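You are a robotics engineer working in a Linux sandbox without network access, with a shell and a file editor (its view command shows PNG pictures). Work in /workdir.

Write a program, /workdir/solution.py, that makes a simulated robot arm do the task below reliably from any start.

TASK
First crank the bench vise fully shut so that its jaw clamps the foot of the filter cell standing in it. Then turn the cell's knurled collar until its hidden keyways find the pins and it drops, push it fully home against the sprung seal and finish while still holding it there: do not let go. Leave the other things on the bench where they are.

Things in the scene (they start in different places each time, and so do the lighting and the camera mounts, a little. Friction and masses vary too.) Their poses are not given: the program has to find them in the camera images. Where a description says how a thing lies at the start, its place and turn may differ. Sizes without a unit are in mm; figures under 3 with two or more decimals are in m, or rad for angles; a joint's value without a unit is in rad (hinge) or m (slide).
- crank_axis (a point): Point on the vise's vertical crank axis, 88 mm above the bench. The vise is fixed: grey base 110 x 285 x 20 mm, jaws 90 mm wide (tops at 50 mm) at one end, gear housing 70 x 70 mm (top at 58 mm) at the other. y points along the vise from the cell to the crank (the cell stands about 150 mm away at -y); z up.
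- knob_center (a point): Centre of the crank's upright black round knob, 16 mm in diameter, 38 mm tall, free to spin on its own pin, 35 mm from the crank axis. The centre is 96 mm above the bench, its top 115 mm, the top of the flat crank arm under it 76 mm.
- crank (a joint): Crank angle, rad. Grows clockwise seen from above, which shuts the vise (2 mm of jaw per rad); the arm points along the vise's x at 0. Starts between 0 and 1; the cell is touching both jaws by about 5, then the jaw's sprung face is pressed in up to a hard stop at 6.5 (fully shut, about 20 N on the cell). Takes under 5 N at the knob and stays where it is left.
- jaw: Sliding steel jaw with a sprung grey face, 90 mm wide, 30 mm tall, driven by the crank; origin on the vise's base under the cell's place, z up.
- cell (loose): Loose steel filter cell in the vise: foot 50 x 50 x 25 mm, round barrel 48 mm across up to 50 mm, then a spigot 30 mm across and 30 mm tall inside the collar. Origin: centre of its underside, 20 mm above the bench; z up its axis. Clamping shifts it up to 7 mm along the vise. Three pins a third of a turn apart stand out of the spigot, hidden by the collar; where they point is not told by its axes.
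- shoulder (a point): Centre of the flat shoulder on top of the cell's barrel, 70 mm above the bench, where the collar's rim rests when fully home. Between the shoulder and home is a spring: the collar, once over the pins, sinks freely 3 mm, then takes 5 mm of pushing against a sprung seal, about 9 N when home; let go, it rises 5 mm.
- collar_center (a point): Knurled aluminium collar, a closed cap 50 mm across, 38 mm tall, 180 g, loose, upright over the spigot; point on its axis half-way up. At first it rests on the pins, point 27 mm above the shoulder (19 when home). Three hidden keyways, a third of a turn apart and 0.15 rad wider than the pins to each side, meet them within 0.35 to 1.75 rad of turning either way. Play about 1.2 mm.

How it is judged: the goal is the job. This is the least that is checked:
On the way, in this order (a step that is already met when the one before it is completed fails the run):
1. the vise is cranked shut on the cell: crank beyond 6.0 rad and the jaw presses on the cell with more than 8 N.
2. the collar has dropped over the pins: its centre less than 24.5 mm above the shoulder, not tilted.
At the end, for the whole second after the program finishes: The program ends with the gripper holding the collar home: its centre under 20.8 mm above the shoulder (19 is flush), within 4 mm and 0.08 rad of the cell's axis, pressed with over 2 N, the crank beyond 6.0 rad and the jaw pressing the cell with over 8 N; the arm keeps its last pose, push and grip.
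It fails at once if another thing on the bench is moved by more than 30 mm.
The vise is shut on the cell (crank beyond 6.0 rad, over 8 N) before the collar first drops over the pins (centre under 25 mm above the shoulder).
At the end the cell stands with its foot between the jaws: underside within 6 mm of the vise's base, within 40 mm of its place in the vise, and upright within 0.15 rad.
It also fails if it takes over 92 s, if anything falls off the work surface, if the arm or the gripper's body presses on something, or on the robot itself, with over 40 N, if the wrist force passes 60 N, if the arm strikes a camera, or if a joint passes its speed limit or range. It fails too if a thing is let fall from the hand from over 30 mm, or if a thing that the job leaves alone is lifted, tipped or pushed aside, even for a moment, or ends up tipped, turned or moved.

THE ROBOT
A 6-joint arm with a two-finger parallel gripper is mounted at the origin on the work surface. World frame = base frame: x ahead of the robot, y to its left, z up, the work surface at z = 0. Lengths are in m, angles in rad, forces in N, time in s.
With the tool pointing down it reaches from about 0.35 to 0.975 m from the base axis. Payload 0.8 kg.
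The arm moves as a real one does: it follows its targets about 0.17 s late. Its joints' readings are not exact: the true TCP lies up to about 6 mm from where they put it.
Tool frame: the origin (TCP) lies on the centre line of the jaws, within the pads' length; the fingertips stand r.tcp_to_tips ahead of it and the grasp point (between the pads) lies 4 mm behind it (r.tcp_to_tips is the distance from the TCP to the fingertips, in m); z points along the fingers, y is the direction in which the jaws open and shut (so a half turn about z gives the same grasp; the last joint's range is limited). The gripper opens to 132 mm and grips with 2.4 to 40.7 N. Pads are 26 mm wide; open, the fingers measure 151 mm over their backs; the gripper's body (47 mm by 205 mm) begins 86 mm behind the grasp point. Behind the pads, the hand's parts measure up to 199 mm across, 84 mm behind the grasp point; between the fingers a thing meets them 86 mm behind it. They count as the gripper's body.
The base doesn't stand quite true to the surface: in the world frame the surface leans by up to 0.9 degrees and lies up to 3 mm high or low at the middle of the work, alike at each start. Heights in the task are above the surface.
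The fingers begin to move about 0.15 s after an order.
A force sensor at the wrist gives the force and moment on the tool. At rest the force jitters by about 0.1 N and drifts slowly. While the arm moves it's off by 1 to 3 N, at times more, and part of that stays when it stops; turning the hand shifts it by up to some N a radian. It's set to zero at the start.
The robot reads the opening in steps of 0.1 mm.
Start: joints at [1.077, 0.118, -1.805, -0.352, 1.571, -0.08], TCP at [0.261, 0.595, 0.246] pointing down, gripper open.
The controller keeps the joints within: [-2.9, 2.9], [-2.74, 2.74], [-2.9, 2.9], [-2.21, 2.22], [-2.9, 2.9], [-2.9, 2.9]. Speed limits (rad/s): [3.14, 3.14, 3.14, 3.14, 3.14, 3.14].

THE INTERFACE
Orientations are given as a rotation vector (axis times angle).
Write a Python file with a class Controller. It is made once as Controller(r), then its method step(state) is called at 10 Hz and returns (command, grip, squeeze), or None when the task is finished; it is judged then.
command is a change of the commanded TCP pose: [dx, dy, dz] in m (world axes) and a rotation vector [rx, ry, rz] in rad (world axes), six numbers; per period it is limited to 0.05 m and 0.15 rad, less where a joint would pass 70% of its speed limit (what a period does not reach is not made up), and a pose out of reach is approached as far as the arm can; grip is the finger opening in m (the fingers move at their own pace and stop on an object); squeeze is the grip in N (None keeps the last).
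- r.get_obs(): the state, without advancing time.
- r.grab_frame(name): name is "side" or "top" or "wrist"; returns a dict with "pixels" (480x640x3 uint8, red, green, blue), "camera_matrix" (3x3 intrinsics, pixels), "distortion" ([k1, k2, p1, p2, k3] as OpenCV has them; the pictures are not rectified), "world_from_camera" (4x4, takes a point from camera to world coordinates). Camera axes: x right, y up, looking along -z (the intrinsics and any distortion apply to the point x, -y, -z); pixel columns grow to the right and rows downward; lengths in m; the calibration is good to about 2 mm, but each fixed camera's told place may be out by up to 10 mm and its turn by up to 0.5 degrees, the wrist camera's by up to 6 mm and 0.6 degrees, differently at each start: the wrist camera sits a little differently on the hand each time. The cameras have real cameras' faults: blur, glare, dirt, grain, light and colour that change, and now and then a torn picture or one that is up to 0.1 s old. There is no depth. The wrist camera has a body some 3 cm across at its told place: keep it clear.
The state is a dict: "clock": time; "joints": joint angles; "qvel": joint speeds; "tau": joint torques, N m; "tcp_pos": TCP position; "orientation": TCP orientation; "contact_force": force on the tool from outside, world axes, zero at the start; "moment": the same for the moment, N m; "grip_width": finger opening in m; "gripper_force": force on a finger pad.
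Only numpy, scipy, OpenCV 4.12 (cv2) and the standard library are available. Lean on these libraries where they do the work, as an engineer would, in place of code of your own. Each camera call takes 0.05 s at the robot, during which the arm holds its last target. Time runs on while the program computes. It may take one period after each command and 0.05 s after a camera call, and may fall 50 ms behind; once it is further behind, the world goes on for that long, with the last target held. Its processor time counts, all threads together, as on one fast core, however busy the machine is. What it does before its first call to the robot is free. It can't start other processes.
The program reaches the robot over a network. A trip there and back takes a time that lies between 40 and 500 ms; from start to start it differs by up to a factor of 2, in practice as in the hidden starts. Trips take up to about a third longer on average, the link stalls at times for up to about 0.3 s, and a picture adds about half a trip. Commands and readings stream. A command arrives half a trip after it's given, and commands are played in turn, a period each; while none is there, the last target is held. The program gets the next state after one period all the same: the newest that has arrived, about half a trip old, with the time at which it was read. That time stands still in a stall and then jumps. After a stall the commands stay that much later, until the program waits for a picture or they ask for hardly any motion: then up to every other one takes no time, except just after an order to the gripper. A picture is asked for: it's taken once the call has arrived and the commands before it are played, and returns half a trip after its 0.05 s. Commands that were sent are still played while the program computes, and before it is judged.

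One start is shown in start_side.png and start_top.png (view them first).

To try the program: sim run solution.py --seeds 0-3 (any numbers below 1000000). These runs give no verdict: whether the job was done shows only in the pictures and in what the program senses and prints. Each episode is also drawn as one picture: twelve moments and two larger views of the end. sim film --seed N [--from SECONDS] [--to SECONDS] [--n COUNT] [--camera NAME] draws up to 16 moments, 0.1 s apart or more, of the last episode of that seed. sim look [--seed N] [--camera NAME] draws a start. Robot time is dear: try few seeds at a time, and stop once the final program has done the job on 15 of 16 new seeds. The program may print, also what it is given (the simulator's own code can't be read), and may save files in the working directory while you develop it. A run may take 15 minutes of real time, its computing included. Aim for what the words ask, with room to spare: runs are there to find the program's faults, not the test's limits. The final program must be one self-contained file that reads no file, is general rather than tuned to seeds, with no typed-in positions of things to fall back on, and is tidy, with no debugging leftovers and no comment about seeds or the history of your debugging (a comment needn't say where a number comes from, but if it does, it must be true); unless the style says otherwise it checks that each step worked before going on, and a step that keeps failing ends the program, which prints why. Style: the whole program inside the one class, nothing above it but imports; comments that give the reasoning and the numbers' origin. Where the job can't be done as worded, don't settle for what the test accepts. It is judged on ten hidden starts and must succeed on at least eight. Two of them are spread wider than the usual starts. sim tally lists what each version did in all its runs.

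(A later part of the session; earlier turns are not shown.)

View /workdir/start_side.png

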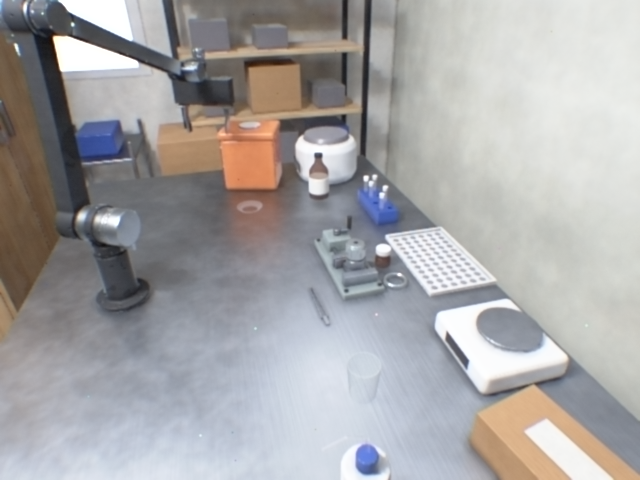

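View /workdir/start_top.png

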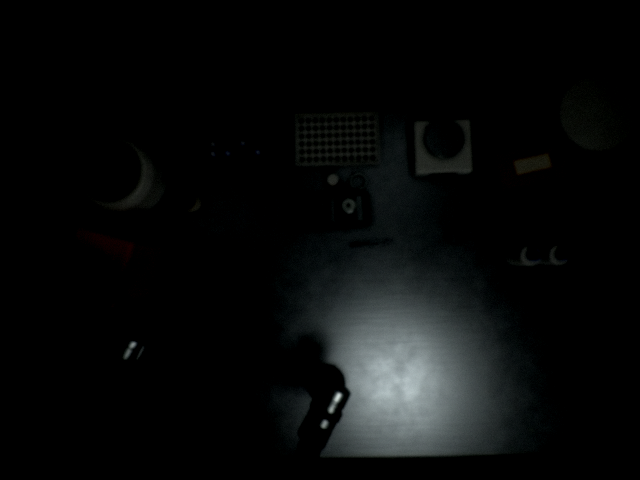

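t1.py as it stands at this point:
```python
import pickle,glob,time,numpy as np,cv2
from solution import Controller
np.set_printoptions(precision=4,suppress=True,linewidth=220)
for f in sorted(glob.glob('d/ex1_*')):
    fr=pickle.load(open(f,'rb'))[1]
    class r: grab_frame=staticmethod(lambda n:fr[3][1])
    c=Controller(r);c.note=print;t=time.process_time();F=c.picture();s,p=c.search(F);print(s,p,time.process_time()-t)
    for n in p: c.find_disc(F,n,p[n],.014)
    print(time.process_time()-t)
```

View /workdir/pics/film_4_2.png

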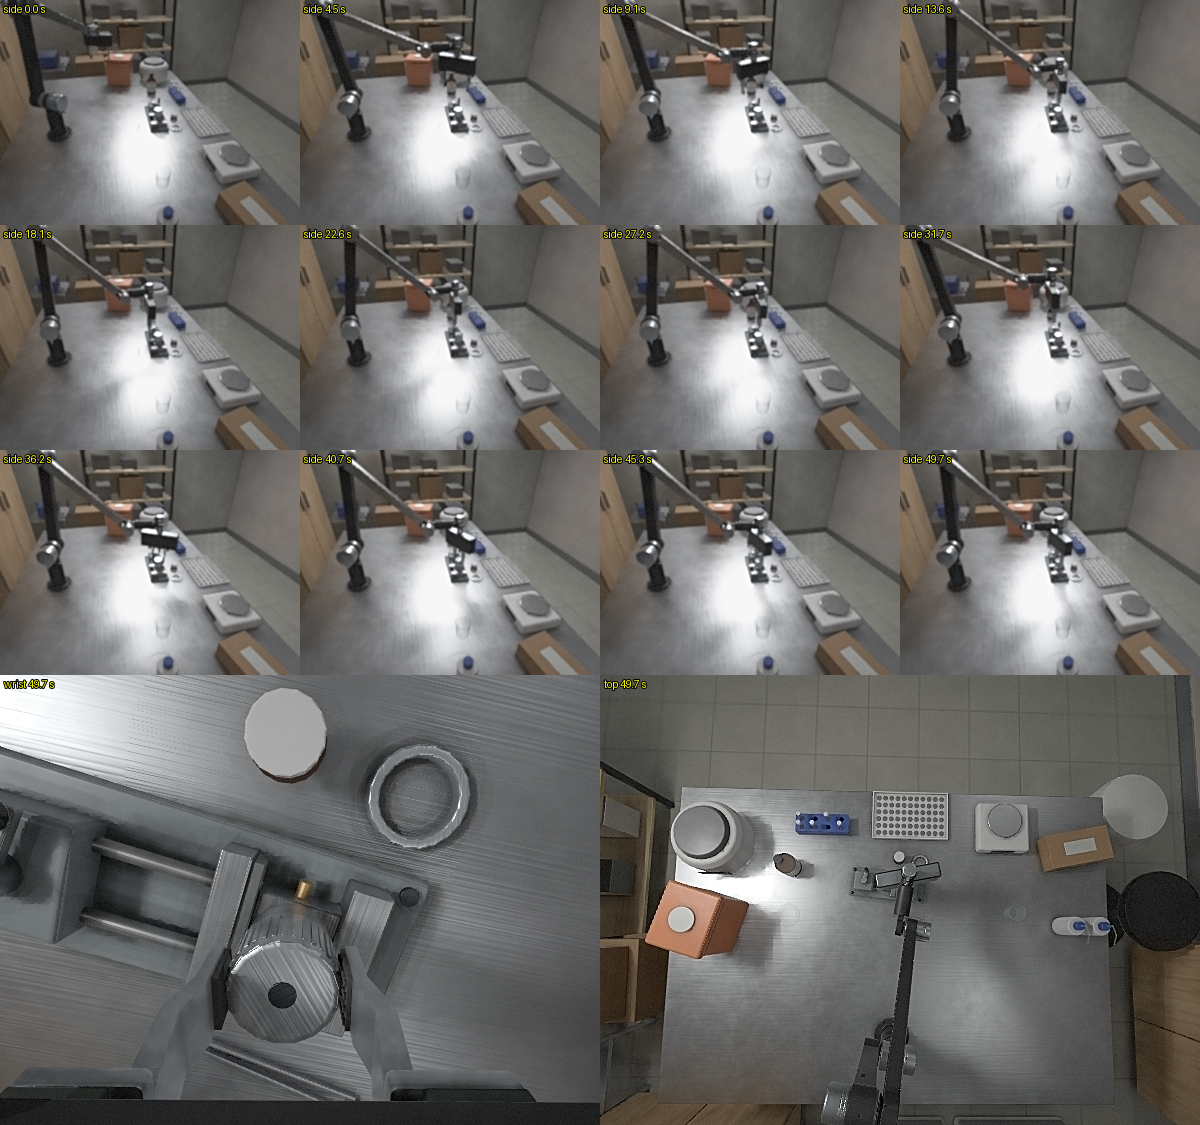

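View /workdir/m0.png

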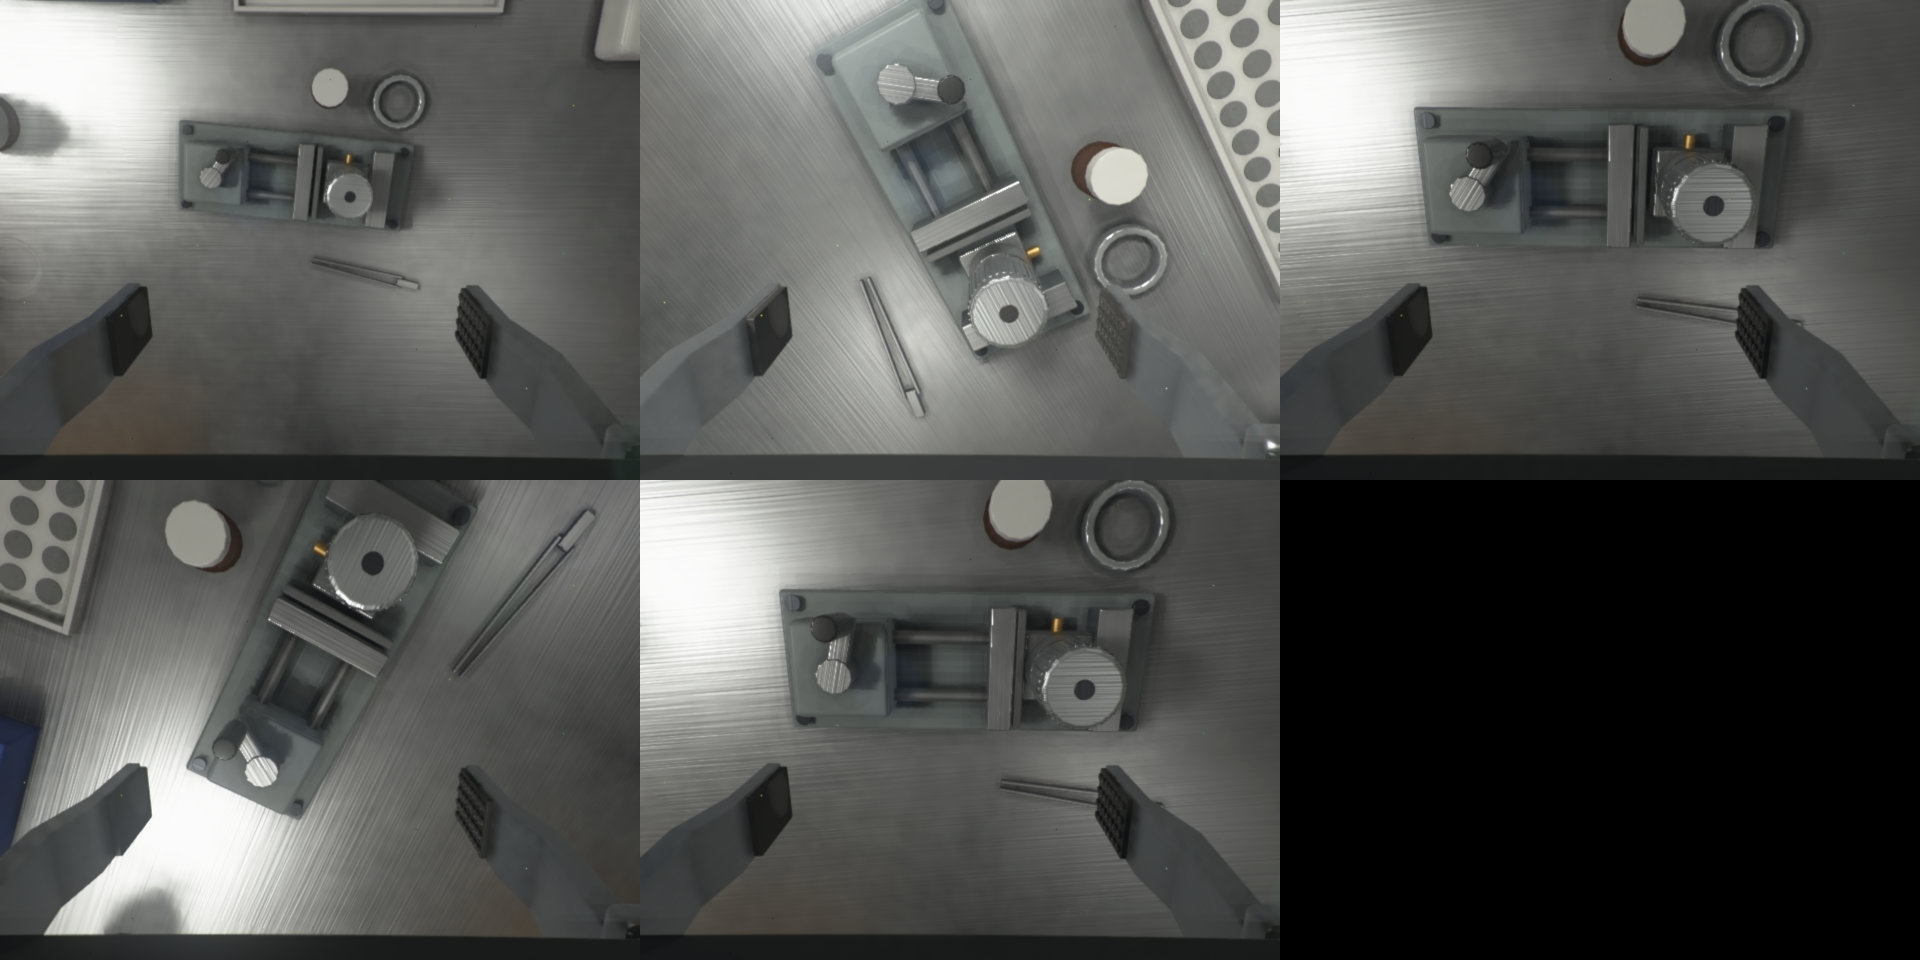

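```bash
cd /workdir; cat > solution.py <<'E'
import cv2
import numpy as np
from scipy.ndimage import map_coordinates, maximum_filter
from scipy.optimize import least_squares
from scipy.spatial.transform import Rotation


class Controller:
    """Cranks the vise shut, turns the collar until it drops, and holds it home.

    The job is written as generators that yield one command per period. The hand always
    points down, so its target is a position and a yaw. Only the wrist camera is used:
    the fixed ones show the knob a few pixels wide and can be blinded by glare.
    Units are m, rad, N and s.
    """

    class Failed(Exception):
        """A step did not work; the text says why."""

    DT = 0.1
    UP = np.array([0.0, 0.0, 1.0])

    # From the task description.
    OPEN = 0.132
    KNOB_WIDTH, COLLAR_WIDTH = 0.016, 0.050
    CRANK_RADIUS, CRANK_STOP = 0.035, 6.5
    CELL_TO_CRANK = 0.150
    COLLAR_TRAVEL = 0.008  # 3 mm free, then 5 mm against the seal

    # The vise is known by three level discs: the top of the crank's hub, the top of the
    # knob, and the dark dot in the middle of the collar. Each has a height, a radius and
    # a sign (+1: darker than its surroundings). The heights of knob and collar follow from
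    # the task description; the hub's height and the radii were measured in wrist pictures.
    DISCS = {"hub": (0.080, 0.0111, -1), "knob": (0.115, 0.0075, 1), "dot": (0.116, 0.0058, 1)}
    COLLAR_RIM = 0.024  # the 25 mm radius less the bevel

    # Places for the hand from which the camera covers the bench within reach, middle first.
    LOOKOUTS = ((0.56, 0.0), (0.56, -0.2), (0.70, 0.0), (0.56, 0.2), (0.44, 0.0))
    # Close views: (turn of the hand, shift towards the crank). Turning the hand reveals how
    # the camera sits on it, shifting gives depth. The last three are spares.
    VIEWS = ((1.1, 0.0), (0.0, -0.03), (-1.1, 0.0), (0.0, 0.04), (0.6, 0.02), (-0.6, -0.02), (0.3, 0.0))

    # The arm is soft. Measured by pressing on the collar: for each newton of upward force
    # the hand yields about 0.44 mm away from the base and 0.62 mm upwards.
    YIELD_OUT, YIELD_UP = 0.00044, 0.00062

    def __init__(self, r):
        self.r = r
        # Commands are changes of the target, so the target is tracked here. It begins at
        # the stated start pose (yaw = joint 1 - joint 6); the first readings sag below it.
        self.pos = np.array([0.261, 0.595, 0.246])
        self.yaw = 1.077 + 0.08
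        self.grip, self.squeeze = self.OPEN, 10.0
        self.history = []  # the states received, without the repeats of a stalled link
        self.points = {}  # centres of the discs, as the arm's own readings place them
        self.mount = np.zeros(6)  # correction to the told camera pose: shift, turn
        self.force_zero = np.zeros(3)
        self.push = 0.0
        self.job = self.run()

    def step(self, state):
        self.state = state
        if not self.history or state["clock"] > self.history[-1]["clock"]:
            self.history.append(state)
        try:
            # Above anything the job needs, and well below the 60 N allowed.
            if np.linalg.norm(state["contact_force"]) > 35:
                raise self.Failed("the force on the hand is too high")
            return next(self.job, None)
        except self.Failed as why:
            print(f"Gave up at {state['clock']:.1f} s: {why}.")
            return None

    def run(self):
        yield from self.locate_vise()
        yield from self.shut_vise()
        yield from self.seat_collar()

    # ------------------------------------------------------------------ the job

    def locate_vise(self):
        """Finds the vise from high up, then measures it from close by."""
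        for x, y in self.LOOKOUTS:
            yield from self.move(np.array([x, y, 0.38]), 0.0, speed=0.3)
            yield from self.settle(0.005)
            self.points = self.search(self.picture())
            if self.points and (yield from self.measure_vise()):
                return
            self.mount = np.zeros(6)
        raise self.Failed("the vise was not found")

    def measure_vise(self):
        """Takes close views until every disc has been seen consistently in three."""
        sightings = []
        for count, view in enumerate(self.VIEWS, 1):
            frame = yield from self.look(*view)
            seen = self.find_discs(frame, self.points, reach=0.015, slack=0.004)
            sightings += [(frame, name, self.project(frame, centre)) for name, centre in seen.items()]
            if count == 2 and len(sightings) < 2:
                return False
            agreeing = self.adjust(sightings)
            # Once the spare views are used up, two sightings will do: they fix a point.
            needed = 3 if count < len(self.VIEWS) else 2
            if count >= 4 and all(agreeing.count(name) >= needed for name in self.DISCS):
                return True
        return False

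    def shut_vise(self):
        """Cranks to the hard stop, then checks with the camera that the crank stayed there."""
        angle = self.crank_angle(self.points)
        for _ in range(3):
            felt = yield from self.turn_crank(angle)
            angle = yield from self.inspect(felt)
            # 0.15 rad is 5 mm at the knob, several times the error of the measurement.
            if angle > self.CRANK_STOP - 0.15:
                print(f"Vise shut at {self.state['clock']:.1f} s: crank at {angle:.2f} rad.")
                return
        raise self.Failed(f"the crank only reached {angle:.2f} rad")

    def turn_crank(self, angle):
        """Leads the knob round from the given crank angle; returns the angle reached."""
        # The knob spins on its pin, so the hand need not turn. With the TCP 16 mm below
        # the knob's top the pads lie on it fully and the tips clear the hub by 11 mm.
        centre = self.points["knob"] - 0.016 * self.UP
        centre[:2] = self.points["hub"][:2]
        zero = self.vise_yaw(self.points)

        def knob_at(a):
            return centre + self.CRANK_RADIUS * self.heading(zero - a)

        def reached(near):
            arm = self.state["tcp_pos"] - centre
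            return near + self.wrap(zero - np.arctan2(arm[1], arm[0]) - near)

        if not (yield from self.grasp(knob_at(angle), self.bearing(centre), self.KNOB_WIDTH, 15.0)):
            return angle
        # Under load the soft arm trails its target, so the target has to pass the stop.
        # It goes further only if the hand has not arrived there.
        for lead in (0.3, 0.5, 0.7):
            while angle < self.CRANK_STOP + lead and np.linalg.norm(self.force()) < 25:
                angle += 0.5 * self.DT
                yield self.command(knob_at(angle))
            yield from self.wait(1.0)
            if reached(angle) > self.CRANK_STOP - 0.05:
                break
        angle = reached(angle)
        # Take the strain off first, or the hand would spring aside as it opens.
        yield from self.move(knob_at(angle))
        yield from self.release(self.KNOB_WIDTH)
        return angle

    def inspect(self, felt):
        """Finds the knob and the collar, which clamping shifts, again; returns the crank angle."""
        hub, yaw = self.points["hub"], self.vise_yaw(self.points)
        knob = hub + self.CRANK_RADIUS * self.heading(yaw - felt)
        knob[2] = self.points["knob"][2]
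        # Half-way along the 7 mm that the cell can be pushed away from the crank.
        dot = self.points["dot"] - 0.0035 * self.heading(yaw + np.pi / 2)
        found = {}
        for view in self.VIEWS[1:5]:
            frame = yield from self.look(*view)
            found = self.find_discs(frame, {"hub": hub, "knob": knob, "dot": dot}, 0.002, 0.007) | found
            if "knob" in found and "dot" in found:
                self.points.update(knob=found["knob"], dot=found["dot"])
                return felt + self.wrap(self.crank_angle(self.points) - felt)
        raise self.Failed("the knob and the collar were not seen again after cranking")

    def seat_collar(self):
        """Turns the collar under a light push until it drops, then pushes it home."""
        # With the TCP 18 mm below the collar's top the pads lie on its upper two thirds.
        spot = self.points["dot"] - 0.018 * self.UP
        # The keyways repeat every 2.09 rad, so a sweep of 2.2 rad must pass them.
        middle, half_sweep = self.bearing(spot), 1.1
        # A light grip lets the pads slip before a pin can twist the cell in the vise.
        light, firm = 10.0, 30.0
        for _ in range(2):
            if (yield from self.grasp(spot, middle + half_sweep, self.COLLAR_WIDTH, light)):
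                break
        else:
            raise self.Failed("the collar could not be gripped")
        top = self.state["tcp_pos"][2]
        way = -1
        for _ in range(4):
            self.squeeze = light
            if not (yield from self.turn_until_drop(middle + way * half_sweep)):
                way = -way
                continue
            self.squeeze = firm
            pressed = yield from self.push_home()
            depth = top - self.state["tcp_pos"][2]
            # Much less than the full travel means it is still on the pins; much more, that
            # the pads have slid down it.
            if depth > self.COLLAR_TRAVEL + 0.004:
                raise self.Failed("the fingers slipped on the collar")
            if pressed and depth > self.COLLAR_TRAVEL - 0.0012:
                print(f"Collar home at {self.state['clock']:.1f} s: "
                      f"{depth * 1000:.1f} mm down, held with {self.force()[2]:.1f} N.")
                return
        raise self.Failed("the collar did not go home")

    def turn_until_drop(self, last_yaw):
        """Turns towards last_yaw while pressing; tells whether the collar sank."""
        push = 5.0  # enough to overcome the friction in the arm's joints when the collar gives
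        while self.push != push:
            yield self.press(push)
        for _ in range(5):
            yield self.press(push)
        level = self.state["tcp_pos"][2]
        # At 0.2 rad/s a keyway takes 1.5 s to pass: time to sink and for the news to arrive.
        # The sweep ends with a pause of 1 s, because the readings lag.
        stride = 0.2 * self.DT
        for _ in range(int(abs(last_yaw - self.yaw) / stride) + 10):
            if self.state["tcp_pos"][2] < level - 0.0015:  # half the free drop
                # The target has run on meanwhile; go back to where the collar sank.
                yield self.press(push, self.yaw + np.clip(self.yaw_error(), -0.14, 0.14))
                return True
            yield self.press(push, self.yaw + np.clip(last_yaw - self.yaw, -stride, stride))
        return False

    def push_home(self):
        """Presses well beyond the seal's 9 N; tells whether the hand came to rest doing so."""
        push = 15.0
        for _ in range(100):
            yield self.press(push)
            forces = self.recent("contact_force", 10) - self.force_zero
            if np.abs(forces[:, 2] - push).max() < 2 and np.ptp(self.recent("tcp_pos", 10)[:, 2]) < 0.0002:
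                return True
        return False

    # ------------------------------------------------------------------ arm and gripper

    def command(self, pos=None, yaw=None):
        pos = self.pos if pos is None else pos
        yaw = self.yaw if yaw is None else yaw
        change = np.r_[pos - self.pos, 0.0, 0.0, yaw - self.yaw]
        self.pos, self.yaw = pos, yaw
        return change, self.grip, self.squeeze

    def wait(self, seconds):
        for _ in range(round(seconds / self.DT)):
            yield self.command()

    def move(self, pos, yaw=None, speed=0.2):
        """A straight move with a smooth start and stop, well within the joints' speed limits."""
        pos0, yaw0 = self.pos, self.yaw
        yaw = yaw0 if yaw is None else yaw
        duration = max(np.linalg.norm(pos - pos0) / speed, abs(yaw - yaw0) / 0.9, 0.4)
        for u in np.linspace(0, 1, int(duration / self.DT) + 2)[1:]:
            u = u * u * (3 - 2 * u)
            yield self.command(pos0 + u * (pos - pos0), yaw0 + u * (yaw - yaw0))

    def settle(self, tolerance=0.0015):
        """Waits until the arm, which creeps the last millimetres, rests at its target."""
        for _ in range(35):
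            yield self.command()
            error = np.abs(self.recent("tcp_pos") - self.pos).max()
            if error < tolerance and abs(self.yaw_error()) < 0.02 and np.abs(self.state["qvel"]).max() < 0.02:
                return
        if error > 0.006:
            raise self.Failed(f"the arm stopped {error * 1000:.0f} mm from its target")

    def fingers(self, opening):
        """Orders an opening and waits until the fingers have moved and stopped."""
        self.grip = opening
        before = self.state["grip_width"]
        for _ in range(30):
            yield self.command()
            widths = self.recent("grip_width")
            if np.ptp(widths) < 0.0003 and abs(widths[-1] - before) > 0.002:
                return

    def grasp(self, spot, yaw, width, squeeze):
        """Grips an upright cylinder from above; backs off and returns False on a miss."""
        self.grip, self.squeeze = width + 0.032, squeeze
        yield from self.move(spot + 0.045 * self.UP, yaw)  # tips about 20 mm over its top
        yield from self.settle(0.003)
        yield from self.move(spot, speed=0.05)
        yield from self.settle(0.001)
        # The sensor's offset changes with every move, so it is taken at rest, just before contact.
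        self.force_zero = self.recent("contact_force").mean(axis=0)
        yield from self.fingers(0.0)
        if abs(self.state["grip_width"] - width) < 0.003:
            return True
        yield from self.release(width)
        return False

    def release(self, width):
        yield from self.fingers(width + 0.032)
        yield from self.move(self.pos + 0.06 * self.UP, speed=0.1)

    def press(self, push, yaw=None):
        """One period of force control: press down with the given force and not sideways.

        The set force ramps at 3 N/s and the arm's known yield is fed forward; without that,
        pressing down also shoves the cell outwards with three quarters of the force. The
        feedback is slow, since the force is read about half a second after the command.
        """
        last = self.push
        self.push = np.clip(push, last - 3 * self.DT, last + 3 * self.DT)
        give = self.YIELD_OUT * self.heading(self.bearing(self.pos)) + self.YIELD_UP * self.UP
        excess = self.force() - self.push * self.UP
        feedback = np.clip(excess * [0.0003, 0.0003, 0.0005], -0.003, 0.003) * self.DT
        if self.state is not self.history[-1]:  # a stalled link repeats its last reading
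            feedback = 0.0
        return self.command(self.pos - give * (self.push - last) + feedback, yaw)

    def recent(self, key, count=3):
        return np.array([state[key] for state in self.history[-count:]])

    def force(self):
        return self.state["contact_force"] - self.force_zero

    def yaw_error(self):
        tool_x = Rotation.from_rotvec(self.state["orientation"]).apply([1.0, 0.0, 0.0])
        return self.wrap(self.bearing(tool_x) - self.yaw)

    # ------------------------------------------------------------------ geometry

    @staticmethod
    def wrap(angle):
        return (angle + np.pi) % (2 * np.pi) - np.pi

    @staticmethod
    def heading(angle):
        return np.array([np.cos(angle), np.sin(angle), 0.0])

    @staticmethod
    def bearing(vector):
        return np.arctan2(vector[1], vector[0])

    def vise_yaw(self, points):
        """Direction of the vise's x axis; its y axis runs from the cell to the crank."""
        return self.bearing(points["hub"] - points["dot"]) - np.pi / 2

    def crank_angle(self, points):
        return self.wrap(self.vise_yaw(points) - self.bearing(points["knob"] - points["hub"]))

    # ------------------------------------------------------------------ vision

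    def look(self, turn, shift):
        """Takes a close view with all three discs clear of the open fingers."""
        middle = (self.points["hub"] + self.points["dot"]) / 2
        yaw = self.bearing(middle) + turn
        along = self.heading(self.vise_yaw(self.points) + np.pi / 2)
        spot = middle + shift * along - 0.03 * self.heading(yaw)
        self.grip = self.OPEN
        yield from self.move(np.r_[spot[:2], 0.19], yaw)
        yield from self.settle(0.002)
        return self.picture()

    def picture(self):
        """A rectified wrist picture in log brightness, so that edges count alike in any light."""
        frame = dict(self.r.grab_frame("wrist"))
        grey = np.log(frame["pixels"].mean(axis=2, dtype=np.float32) + 8)
        grey = cv2.undistort(grey, frame["camera_matrix"], frame["distortion"])
        frame["grey"] = cv2.GaussianBlur(grey, (0, 0), 0.6)
        return frame

    def projection(self, frame, mount):
        """The 3x4 matrix from world points to pixels, with the camera's mount corrected."""
        correction = np.eye(4)
        correction[:3, :3] = Rotation.from_rotvec(mount[3:]).as_matrix()
        correction[:3, 3] = mount[:3]
        camera_from_world = np.linalg.inv(frame["world_from_camera"] @ correction)
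        return frame["camera_matrix"] @ np.diag([1, -1, -1]) @ camera_from_world[:3]

    def project(self, frame, points, mount=None):
        matrix = self.projection(frame, self.mount if mount is None else mount)
        pixels = cv2.perspectiveTransform(points.reshape(-1, 1, 3), matrix)
        return pixels.reshape(points.shape[:-1] + (2,))

    def disc_map(self, frame, name, centre, half, cell):
        """Scores, up to 1, each cell of a level square about centre as the middle of the disc.

        The picture is warped onto that square, where the disc is a circle of known size.
        The score is how well the edges on that circle point along its radii.
        Returns the cells' offsets from centre and their scores.
        """
        _, radius, sign = self.DISCS[name]
        n = round(half / cell)
        offsets = np.dstack([*np.mgrid[-n:n + 1, -n:n + 1] * cell, np.zeros((2 * n + 1,) * 2)])
        world_from_cell = np.c_[[0, cell, 0, 0], [cell, 0, 0, 0], np.r_[centre + offsets[0, 0], 1]]
        plan = cv2.warpPerspective(frame["grey"], self.projection(frame, self.mount) @ world_from_cell,
                                   offsets.shape[:2], flags=cv2.INTER_LINEAR | cv2.WARP_INVERSE_MAP,
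                                   borderMode=cv2.BORDER_REPLICATE)
        slope, direction = cv2.cartToPolar(cv2.Sobel(plan, cv2.CV_32F, 0, 1), cv2.Sobel(plan, cv2.CV_32F, 1, 0))
        # Saturating at about 2 % of brightness per mm keeps glints from outvoting faint edges.
        # (The Sobel kernel has a gain of 8.)
        weight = slope / (slope + 8 * 20 * cell)

        def ring(r, order):
            """Order 1 heeds which side of the edge is the brighter, order 2 does not."""
            size = int(r / cell) + 3
            x, y = np.mgrid[-size:size + 1, -size:size + 1]
            band = np.exp(-0.5 * ((np.hypot(x, y) - r / cell) / 0.8) ** 2)
            return sum(cv2.filter2D(weight * wave(order * direction), -1,
                                    band / band.sum() * wave(order * np.arctan2(y, x)))
                       for wave in (np.cos, np.sin))

        score = (sign * ring(radius, 1) + ring(radius, 2)) / 2
        if name == "dot":  # the collar's rim tells it from screw heads and holes
            score = (2 * score + ring(self.COLLAR_RIM, 2)) / 3
        return offsets, score

    def search(self, frame):
        """The best three discs in the whole picture that lie as they do on the vise, or None."""
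        pose = frame["world_from_camera"]
        peaks = {}
        for name, (height, _, _) in self.DISCS.items():
            centre = pose[:3, 3] - pose[:3, 2] * (pose[2, 3] - height) / pose[2, 2]
            offsets, score = self.disc_map(frame, name, centre, 0.30, 0.001)
            is_peak = score == maximum_filter(score, 7)
            # The knob is the least distinct of the three, so it gets more candidates.
            best = np.argsort(-score[is_peak])[:200 if name == "knob" else 20]
            peaks[name] = list(zip(centre + offsets[is_peak][best], score[is_peak][best]))
        # The vise's scores add up to about 2.
        best_score, best_points = 1.2, None
        for dot, dot_score in peaks["dot"]:
            for hub, hub_score in peaks["hub"]:
                if abs(np.linalg.norm((hub - dot)[:2]) - self.CELL_TO_CRANK) > 0.015:
                    continue
                for knob, knob_score in peaks["knob"]:
                    points = {"hub": hub, "knob": knob, "dot": dot}
                    score = hub_score + knob_score + dot_score
                    if (score > best_score
                            and abs(np.linalg.norm((knob - hub)[:2]) - self.CRANK_RADIUS) < 0.004
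                            and -0.3 < self.crank_angle(points) < 1.5):  # stated: 0 to 1
                        best_score, best_points = score, points
        return best_points

    def find_discs(self, frame, guesses, reach, slack):
        """Centres of the discs that show clearly near their guessed places.

        The three may be off together by reach, and each on its own by slack. Moving them as
        one keeps the knob's round foot from being taken for its top.
        """
        cell = 0.0006
        scores = {}
        for name, guess in guesses.items():
            offsets, scores[name] = self.disc_map(frame, name, guess, reach + slack + self.COLLAR_RIM, cell)
        together = sum(maximum_filter(score, 2 * round(slack / 2 / cell) + 1) for score in scores.values())
        in_reach = np.linalg.norm(offsets, axis=2) <= reach
        shift = offsets[in_reach & (together == together[in_reach].max())].mean(axis=0)
        near = np.linalg.norm(offsets - shift, axis=2) <= slack
        found = {}
        for name, score in scores.items():
            if score[near].max() > 0.25:
                centre = self.fit_circle(frame, name, guesses[name] + offsets[near][score[near].argmax()])
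                if centre is not None:
                    found[name] = centre
        return found

    def fit_circle(self, frame, name, centre):
        """Refines a disc's centre on its edge; None unless most of the edge lies on a circle."""
        _, radius, sign = self.DISCS[name]
        rays = np.array([self.heading(a) for a in np.linspace(0, 2 * np.pi, 48, endpoint=False)])
        radii = radius + np.linspace(-0.0015, 0.0015, 31)
        for _ in range(2):
            uv = self.project(frame, centre + rays[:, None] * radii[:, None])
            profiles = map_coordinates(frame["grey"], [uv[..., 1], uv[..., 0]], order=1)
            edge_mm = 1000 * radii[(sign * np.gradient(profiles, axis=1)).argmax(axis=1)]
            fit = least_squares(lambda x: edge_mm - rays[:, :2] @ x[:2] - x[2], [0, 0, 1000 * radius],
                                loss="cauchy", f_scale=0.3)
            centre = centre + np.r_[fit.x[:2], 0] / 1000
        round_enough = np.mean(np.abs(fit.fun) < 0.5) > 0.6 and abs(fit.x[2] - 1000 * radius) < 1
        return centre if round_enough else None

    def adjust(self, sightings):
        """Fits the discs' centres and the camera's mount to all sightings together.

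        Returns the names of the sightings that agree with the result within 2 pixels.
        """
        guess = np.r_[self.mount, np.ravel([self.points[name] for name in self.DISCS])]

        def unpack(x):
            return x[:6], dict(zip(self.DISCS, x[6:].reshape(3, 3)))

        def pixel_errors(x):
            mount, points = unpack(x)
            return [self.project(frame, points[name], mount) - uv for frame, name, uv in sightings]

        def misfit(x):
            # Each term is divided by its expected spread. Those of the mount, the bench's
            # height and its lean are about two thirds of the stated bounds.
            mount, points = unpack(x)
            rise = {name: points[name][2] - self.DISCS[name][0] for name in points}
            crank_arm = np.linalg.norm((points["knob"] - points["hub"])[:2])
            return np.r_[np.ravel(pixel_errors(x)) / 0.5, mount[:3] / 0.004, mount[3:] / 0.007,
                         rise["hub"] / 0.006, (rise["knob"] - rise["hub"]) / 0.0005,
                         (rise["dot"] - rise["hub"]) / 0.002, (crank_arm - self.CRANK_RADIUS) / 0.0003,
                         (x - guess)[6:] / 0.05]  # holds a disc that has not been seen yet

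        # The second fit, started from the first, all but ignores stray sightings.
        x = guess
        for loss in ("soft_l1", "cauchy"):
            x = least_squares(misfit, x, loss=loss, f_scale=2.0, x_scale=0.001, max_nfev=30).x
        self.mount, self.points = unpack(x)
        return [name for (_, name, _), error in zip(sightings, pixel_errors(x)) if np.linalg.norm(error) < 2]
E
cat > harness.txt <<'E'

import pickle, time
np.set_printoptions(precision=4, suppress=True, linewidth=200)
_Base = Controller
class Controller(_Base):
    def __init__(s, r):
        s.log=[]; s.frames=[]; s.notes=[]
        super().__init__(r)
    def note(s,*a):
        s.notes.append((s.state['clock'],a))
    def picture(s):
        f=super().picture(); s.frames.append(({k:v for k,v in f.items() if k!='grey'},s.state['clock'])); return f
    def search(s,f):
        p=super().search(f); s.note('search',p); return p
    def find_discs(s,f,g,reach,slack):
        p=super().find_discs(f,g,reach,slack); s.note('discs',{k:((v-g[k])[:2]*1e3).round(1) for k,v in p.items()}); return p
    def adjust(s,x):
        a=super().adjust(x); s.note('adj',len(a),len(x),s.mount,np.ravel([s.points[k] for k in s.DISCS])); return a
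    def grasp(s,*a):
        ok=yield from super().grasp(*a); s.note('grasp',ok,s.state['grip_width'],s.state['tcp_pos']-s.pos,s.force()); return ok
    def turn_crank(s,a):
        b=yield from super().turn_crank(a); s.note('crank',a,b); return b
    def turn_until_drop(s,a):
        y=s.yaw; b=yield from super().turn_until_drop(a); s.note('drop',b,s.yaw-y); return b
    def push_home(s):
        b=yield from super().push_home(); s.note('home',b,s.force()); return b
    def step(s, st):
        c=super().step(st)
        s.log.append((st,s.pos.copy(),s.yaw,s.grip,s.squeeze))
        if c is None:
            s.picture()
            n='/workdir/d/run_%d.pkl'%int(time.time()*1000); print(n)
            pickle.dump((s.log,s.frames,s.notes),open(n,'wb'))
        return c
E
cat > t1.py <<'E'
import pickle,glob,time,numpy as np,cv2
from solution import Controller
np.set_printoptions(precision=4,suppress=True,linewidth=220)
sets=[[x[1] for x in pickle.load(open(f,'rb'))[1][3:]] for f in sorted(glob.glob('d/ex1_*'))]+[[x[0] for x in pickle.load(open(sorted(glob.glob('d/run_*'))[0],'rb'))[1][:4]]]
for fr in sets:
    it=iter(fr)
    class r: grab_frame=staticmethod(lambda n:next(it))
    c=Controller(r);t=time.process_time();c.points=c.search(c.picture());print(c.points,time.process_time()-t);S=[]
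    for i in fr[1:]:
        t=time.process_time();F=c.picture();seen=c.find_discs(F,c.points,.015,.004);S+=[(F,n,c.project(F,p)) for n,p in seen.items()]
        a=c.adjust(S);print(list(seen),len(a),len(S),c.mount,np.ravel(list(c.points.values())),round(time.process_time()-t,2))
E
python3 t1.py
```

```text
{'hub': array([0.557 , 0.0393, 0.08  ]), 'knob': array([0.5699, 0.0062, 0.115 ]), 'dot': array([ 0.5041, -0.1008,  0.116 ])} 0.342661766
['hub', 'knob'] 2 2 [-0.      0.     -0.0001  0.     -0.0001 -0.    ] [ 0.558   0.0375  0.0802  0.5703  0.0047  0.1152  0.5041 -0.1008  0.1162] 0.07
['hub', 'knob'] 4 4 [-0.0002  0.0028  0.0007  0.0012 -0.0013 -0.0005] [ 0.561   0.0373  0.0798  0.5734  0.0046  0.1148  0.5041 -0.1008  0.1158] 0.09
['hub', 'knob', 'dot'] 7 7 [-0.0002  0.0028  0.0008  0.0012 -0.0015 -0.0002] [ 0.561   0.0373  0.0797  0.5734  0.0046  0.1146  0.5078 -0.1028  0.1157] 0.11
['hub', 'knob', 'dot'] 10 10 [-0.0005  0.0027  0.0009  0.0016 -0.0027 -0.0011] [ 0.561   0.0373  0.0795  0.5733  0.0046  0.1145  0.5082 -0.1022  0.1165] 0.12
{'hub': array([0.499 , 0.0882, 0.08  ]), 'knob': array([0.5349, 0.0831, 0.115 ]), 'dot': array([ 0.5261, -0.0569,  0.116 ])} 0.3147953600000002
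['hub', 'knob'] 2 2 [-0.     -0.0001  0.0005 -0.0014  0.0003  0.0001] [ 0.4992  0.0879  0.0788  0.5339  0.0834  0.1139  0.5261 -0.0569  0.1148] 0.08
['hub', 'knob', 'dot'] 5 5 [ 0.0048  0.0022  0.0014  0.0007 -0.0015  0.0002] [ 0.502   0.0826  0.0783  0.5366  0.0783  0.1134  0.5284 -0.0652  0.1143] 0.09
['knob', 'dot'] 7 7 [ 0.0046  0.0022  0.0017  0.0018 -0.0032  0.0022] [ 0.5018  0.0826  0.0775  0.5365  0.0784  0.1125  0.5294 -0.0636  0.1159] 0.08
['hub', 'knob', 'dot'] 10 10 [ 0.0044  0.0024  0.0018  0.0011 -0.0041  0.0012] [ 0.5018  0.0825  0.0773  0.5365  0.0784  0.1124  0.5294 -0.0635  0.1163] 0.08
{'hub': array([0.571 , 0.1126, 0.08  ]), 'knob': array([0.5979, 0.0895, 0.115 ]), 'dot': array([ 0.5572, -0.0375,  0.116 ])} 0.24759642699999995
['hub', 'knob', 'dot'] 3 3 [-0.     -0.0004  0.0016  0.0003  0.0016  0.0004] [ 0.5718  0.1106  0.0762  0.5984  0.0879  0.1112  0.5579 -0.0421  0.1122] 0.07
['hub', 'knob', 'dot'] 6 6 [0.0005 0.004  0.0027 0.0005 0.0033 0.0009] [ 0.5743  0.1143  0.0764  0.6009  0.0917  0.1115  0.5606 -0.0375  0.1136] 0.08
['hub', 'knob', 'dot'] 9 9 [ 0.0004  0.0042  0.0027 -0.0006  0.0029  0.0011] [ 0.5743  0.1143  0.0764  0.6008  0.0917  0.1115  0.5606 -0.0373  0.114 ] 0.07
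```

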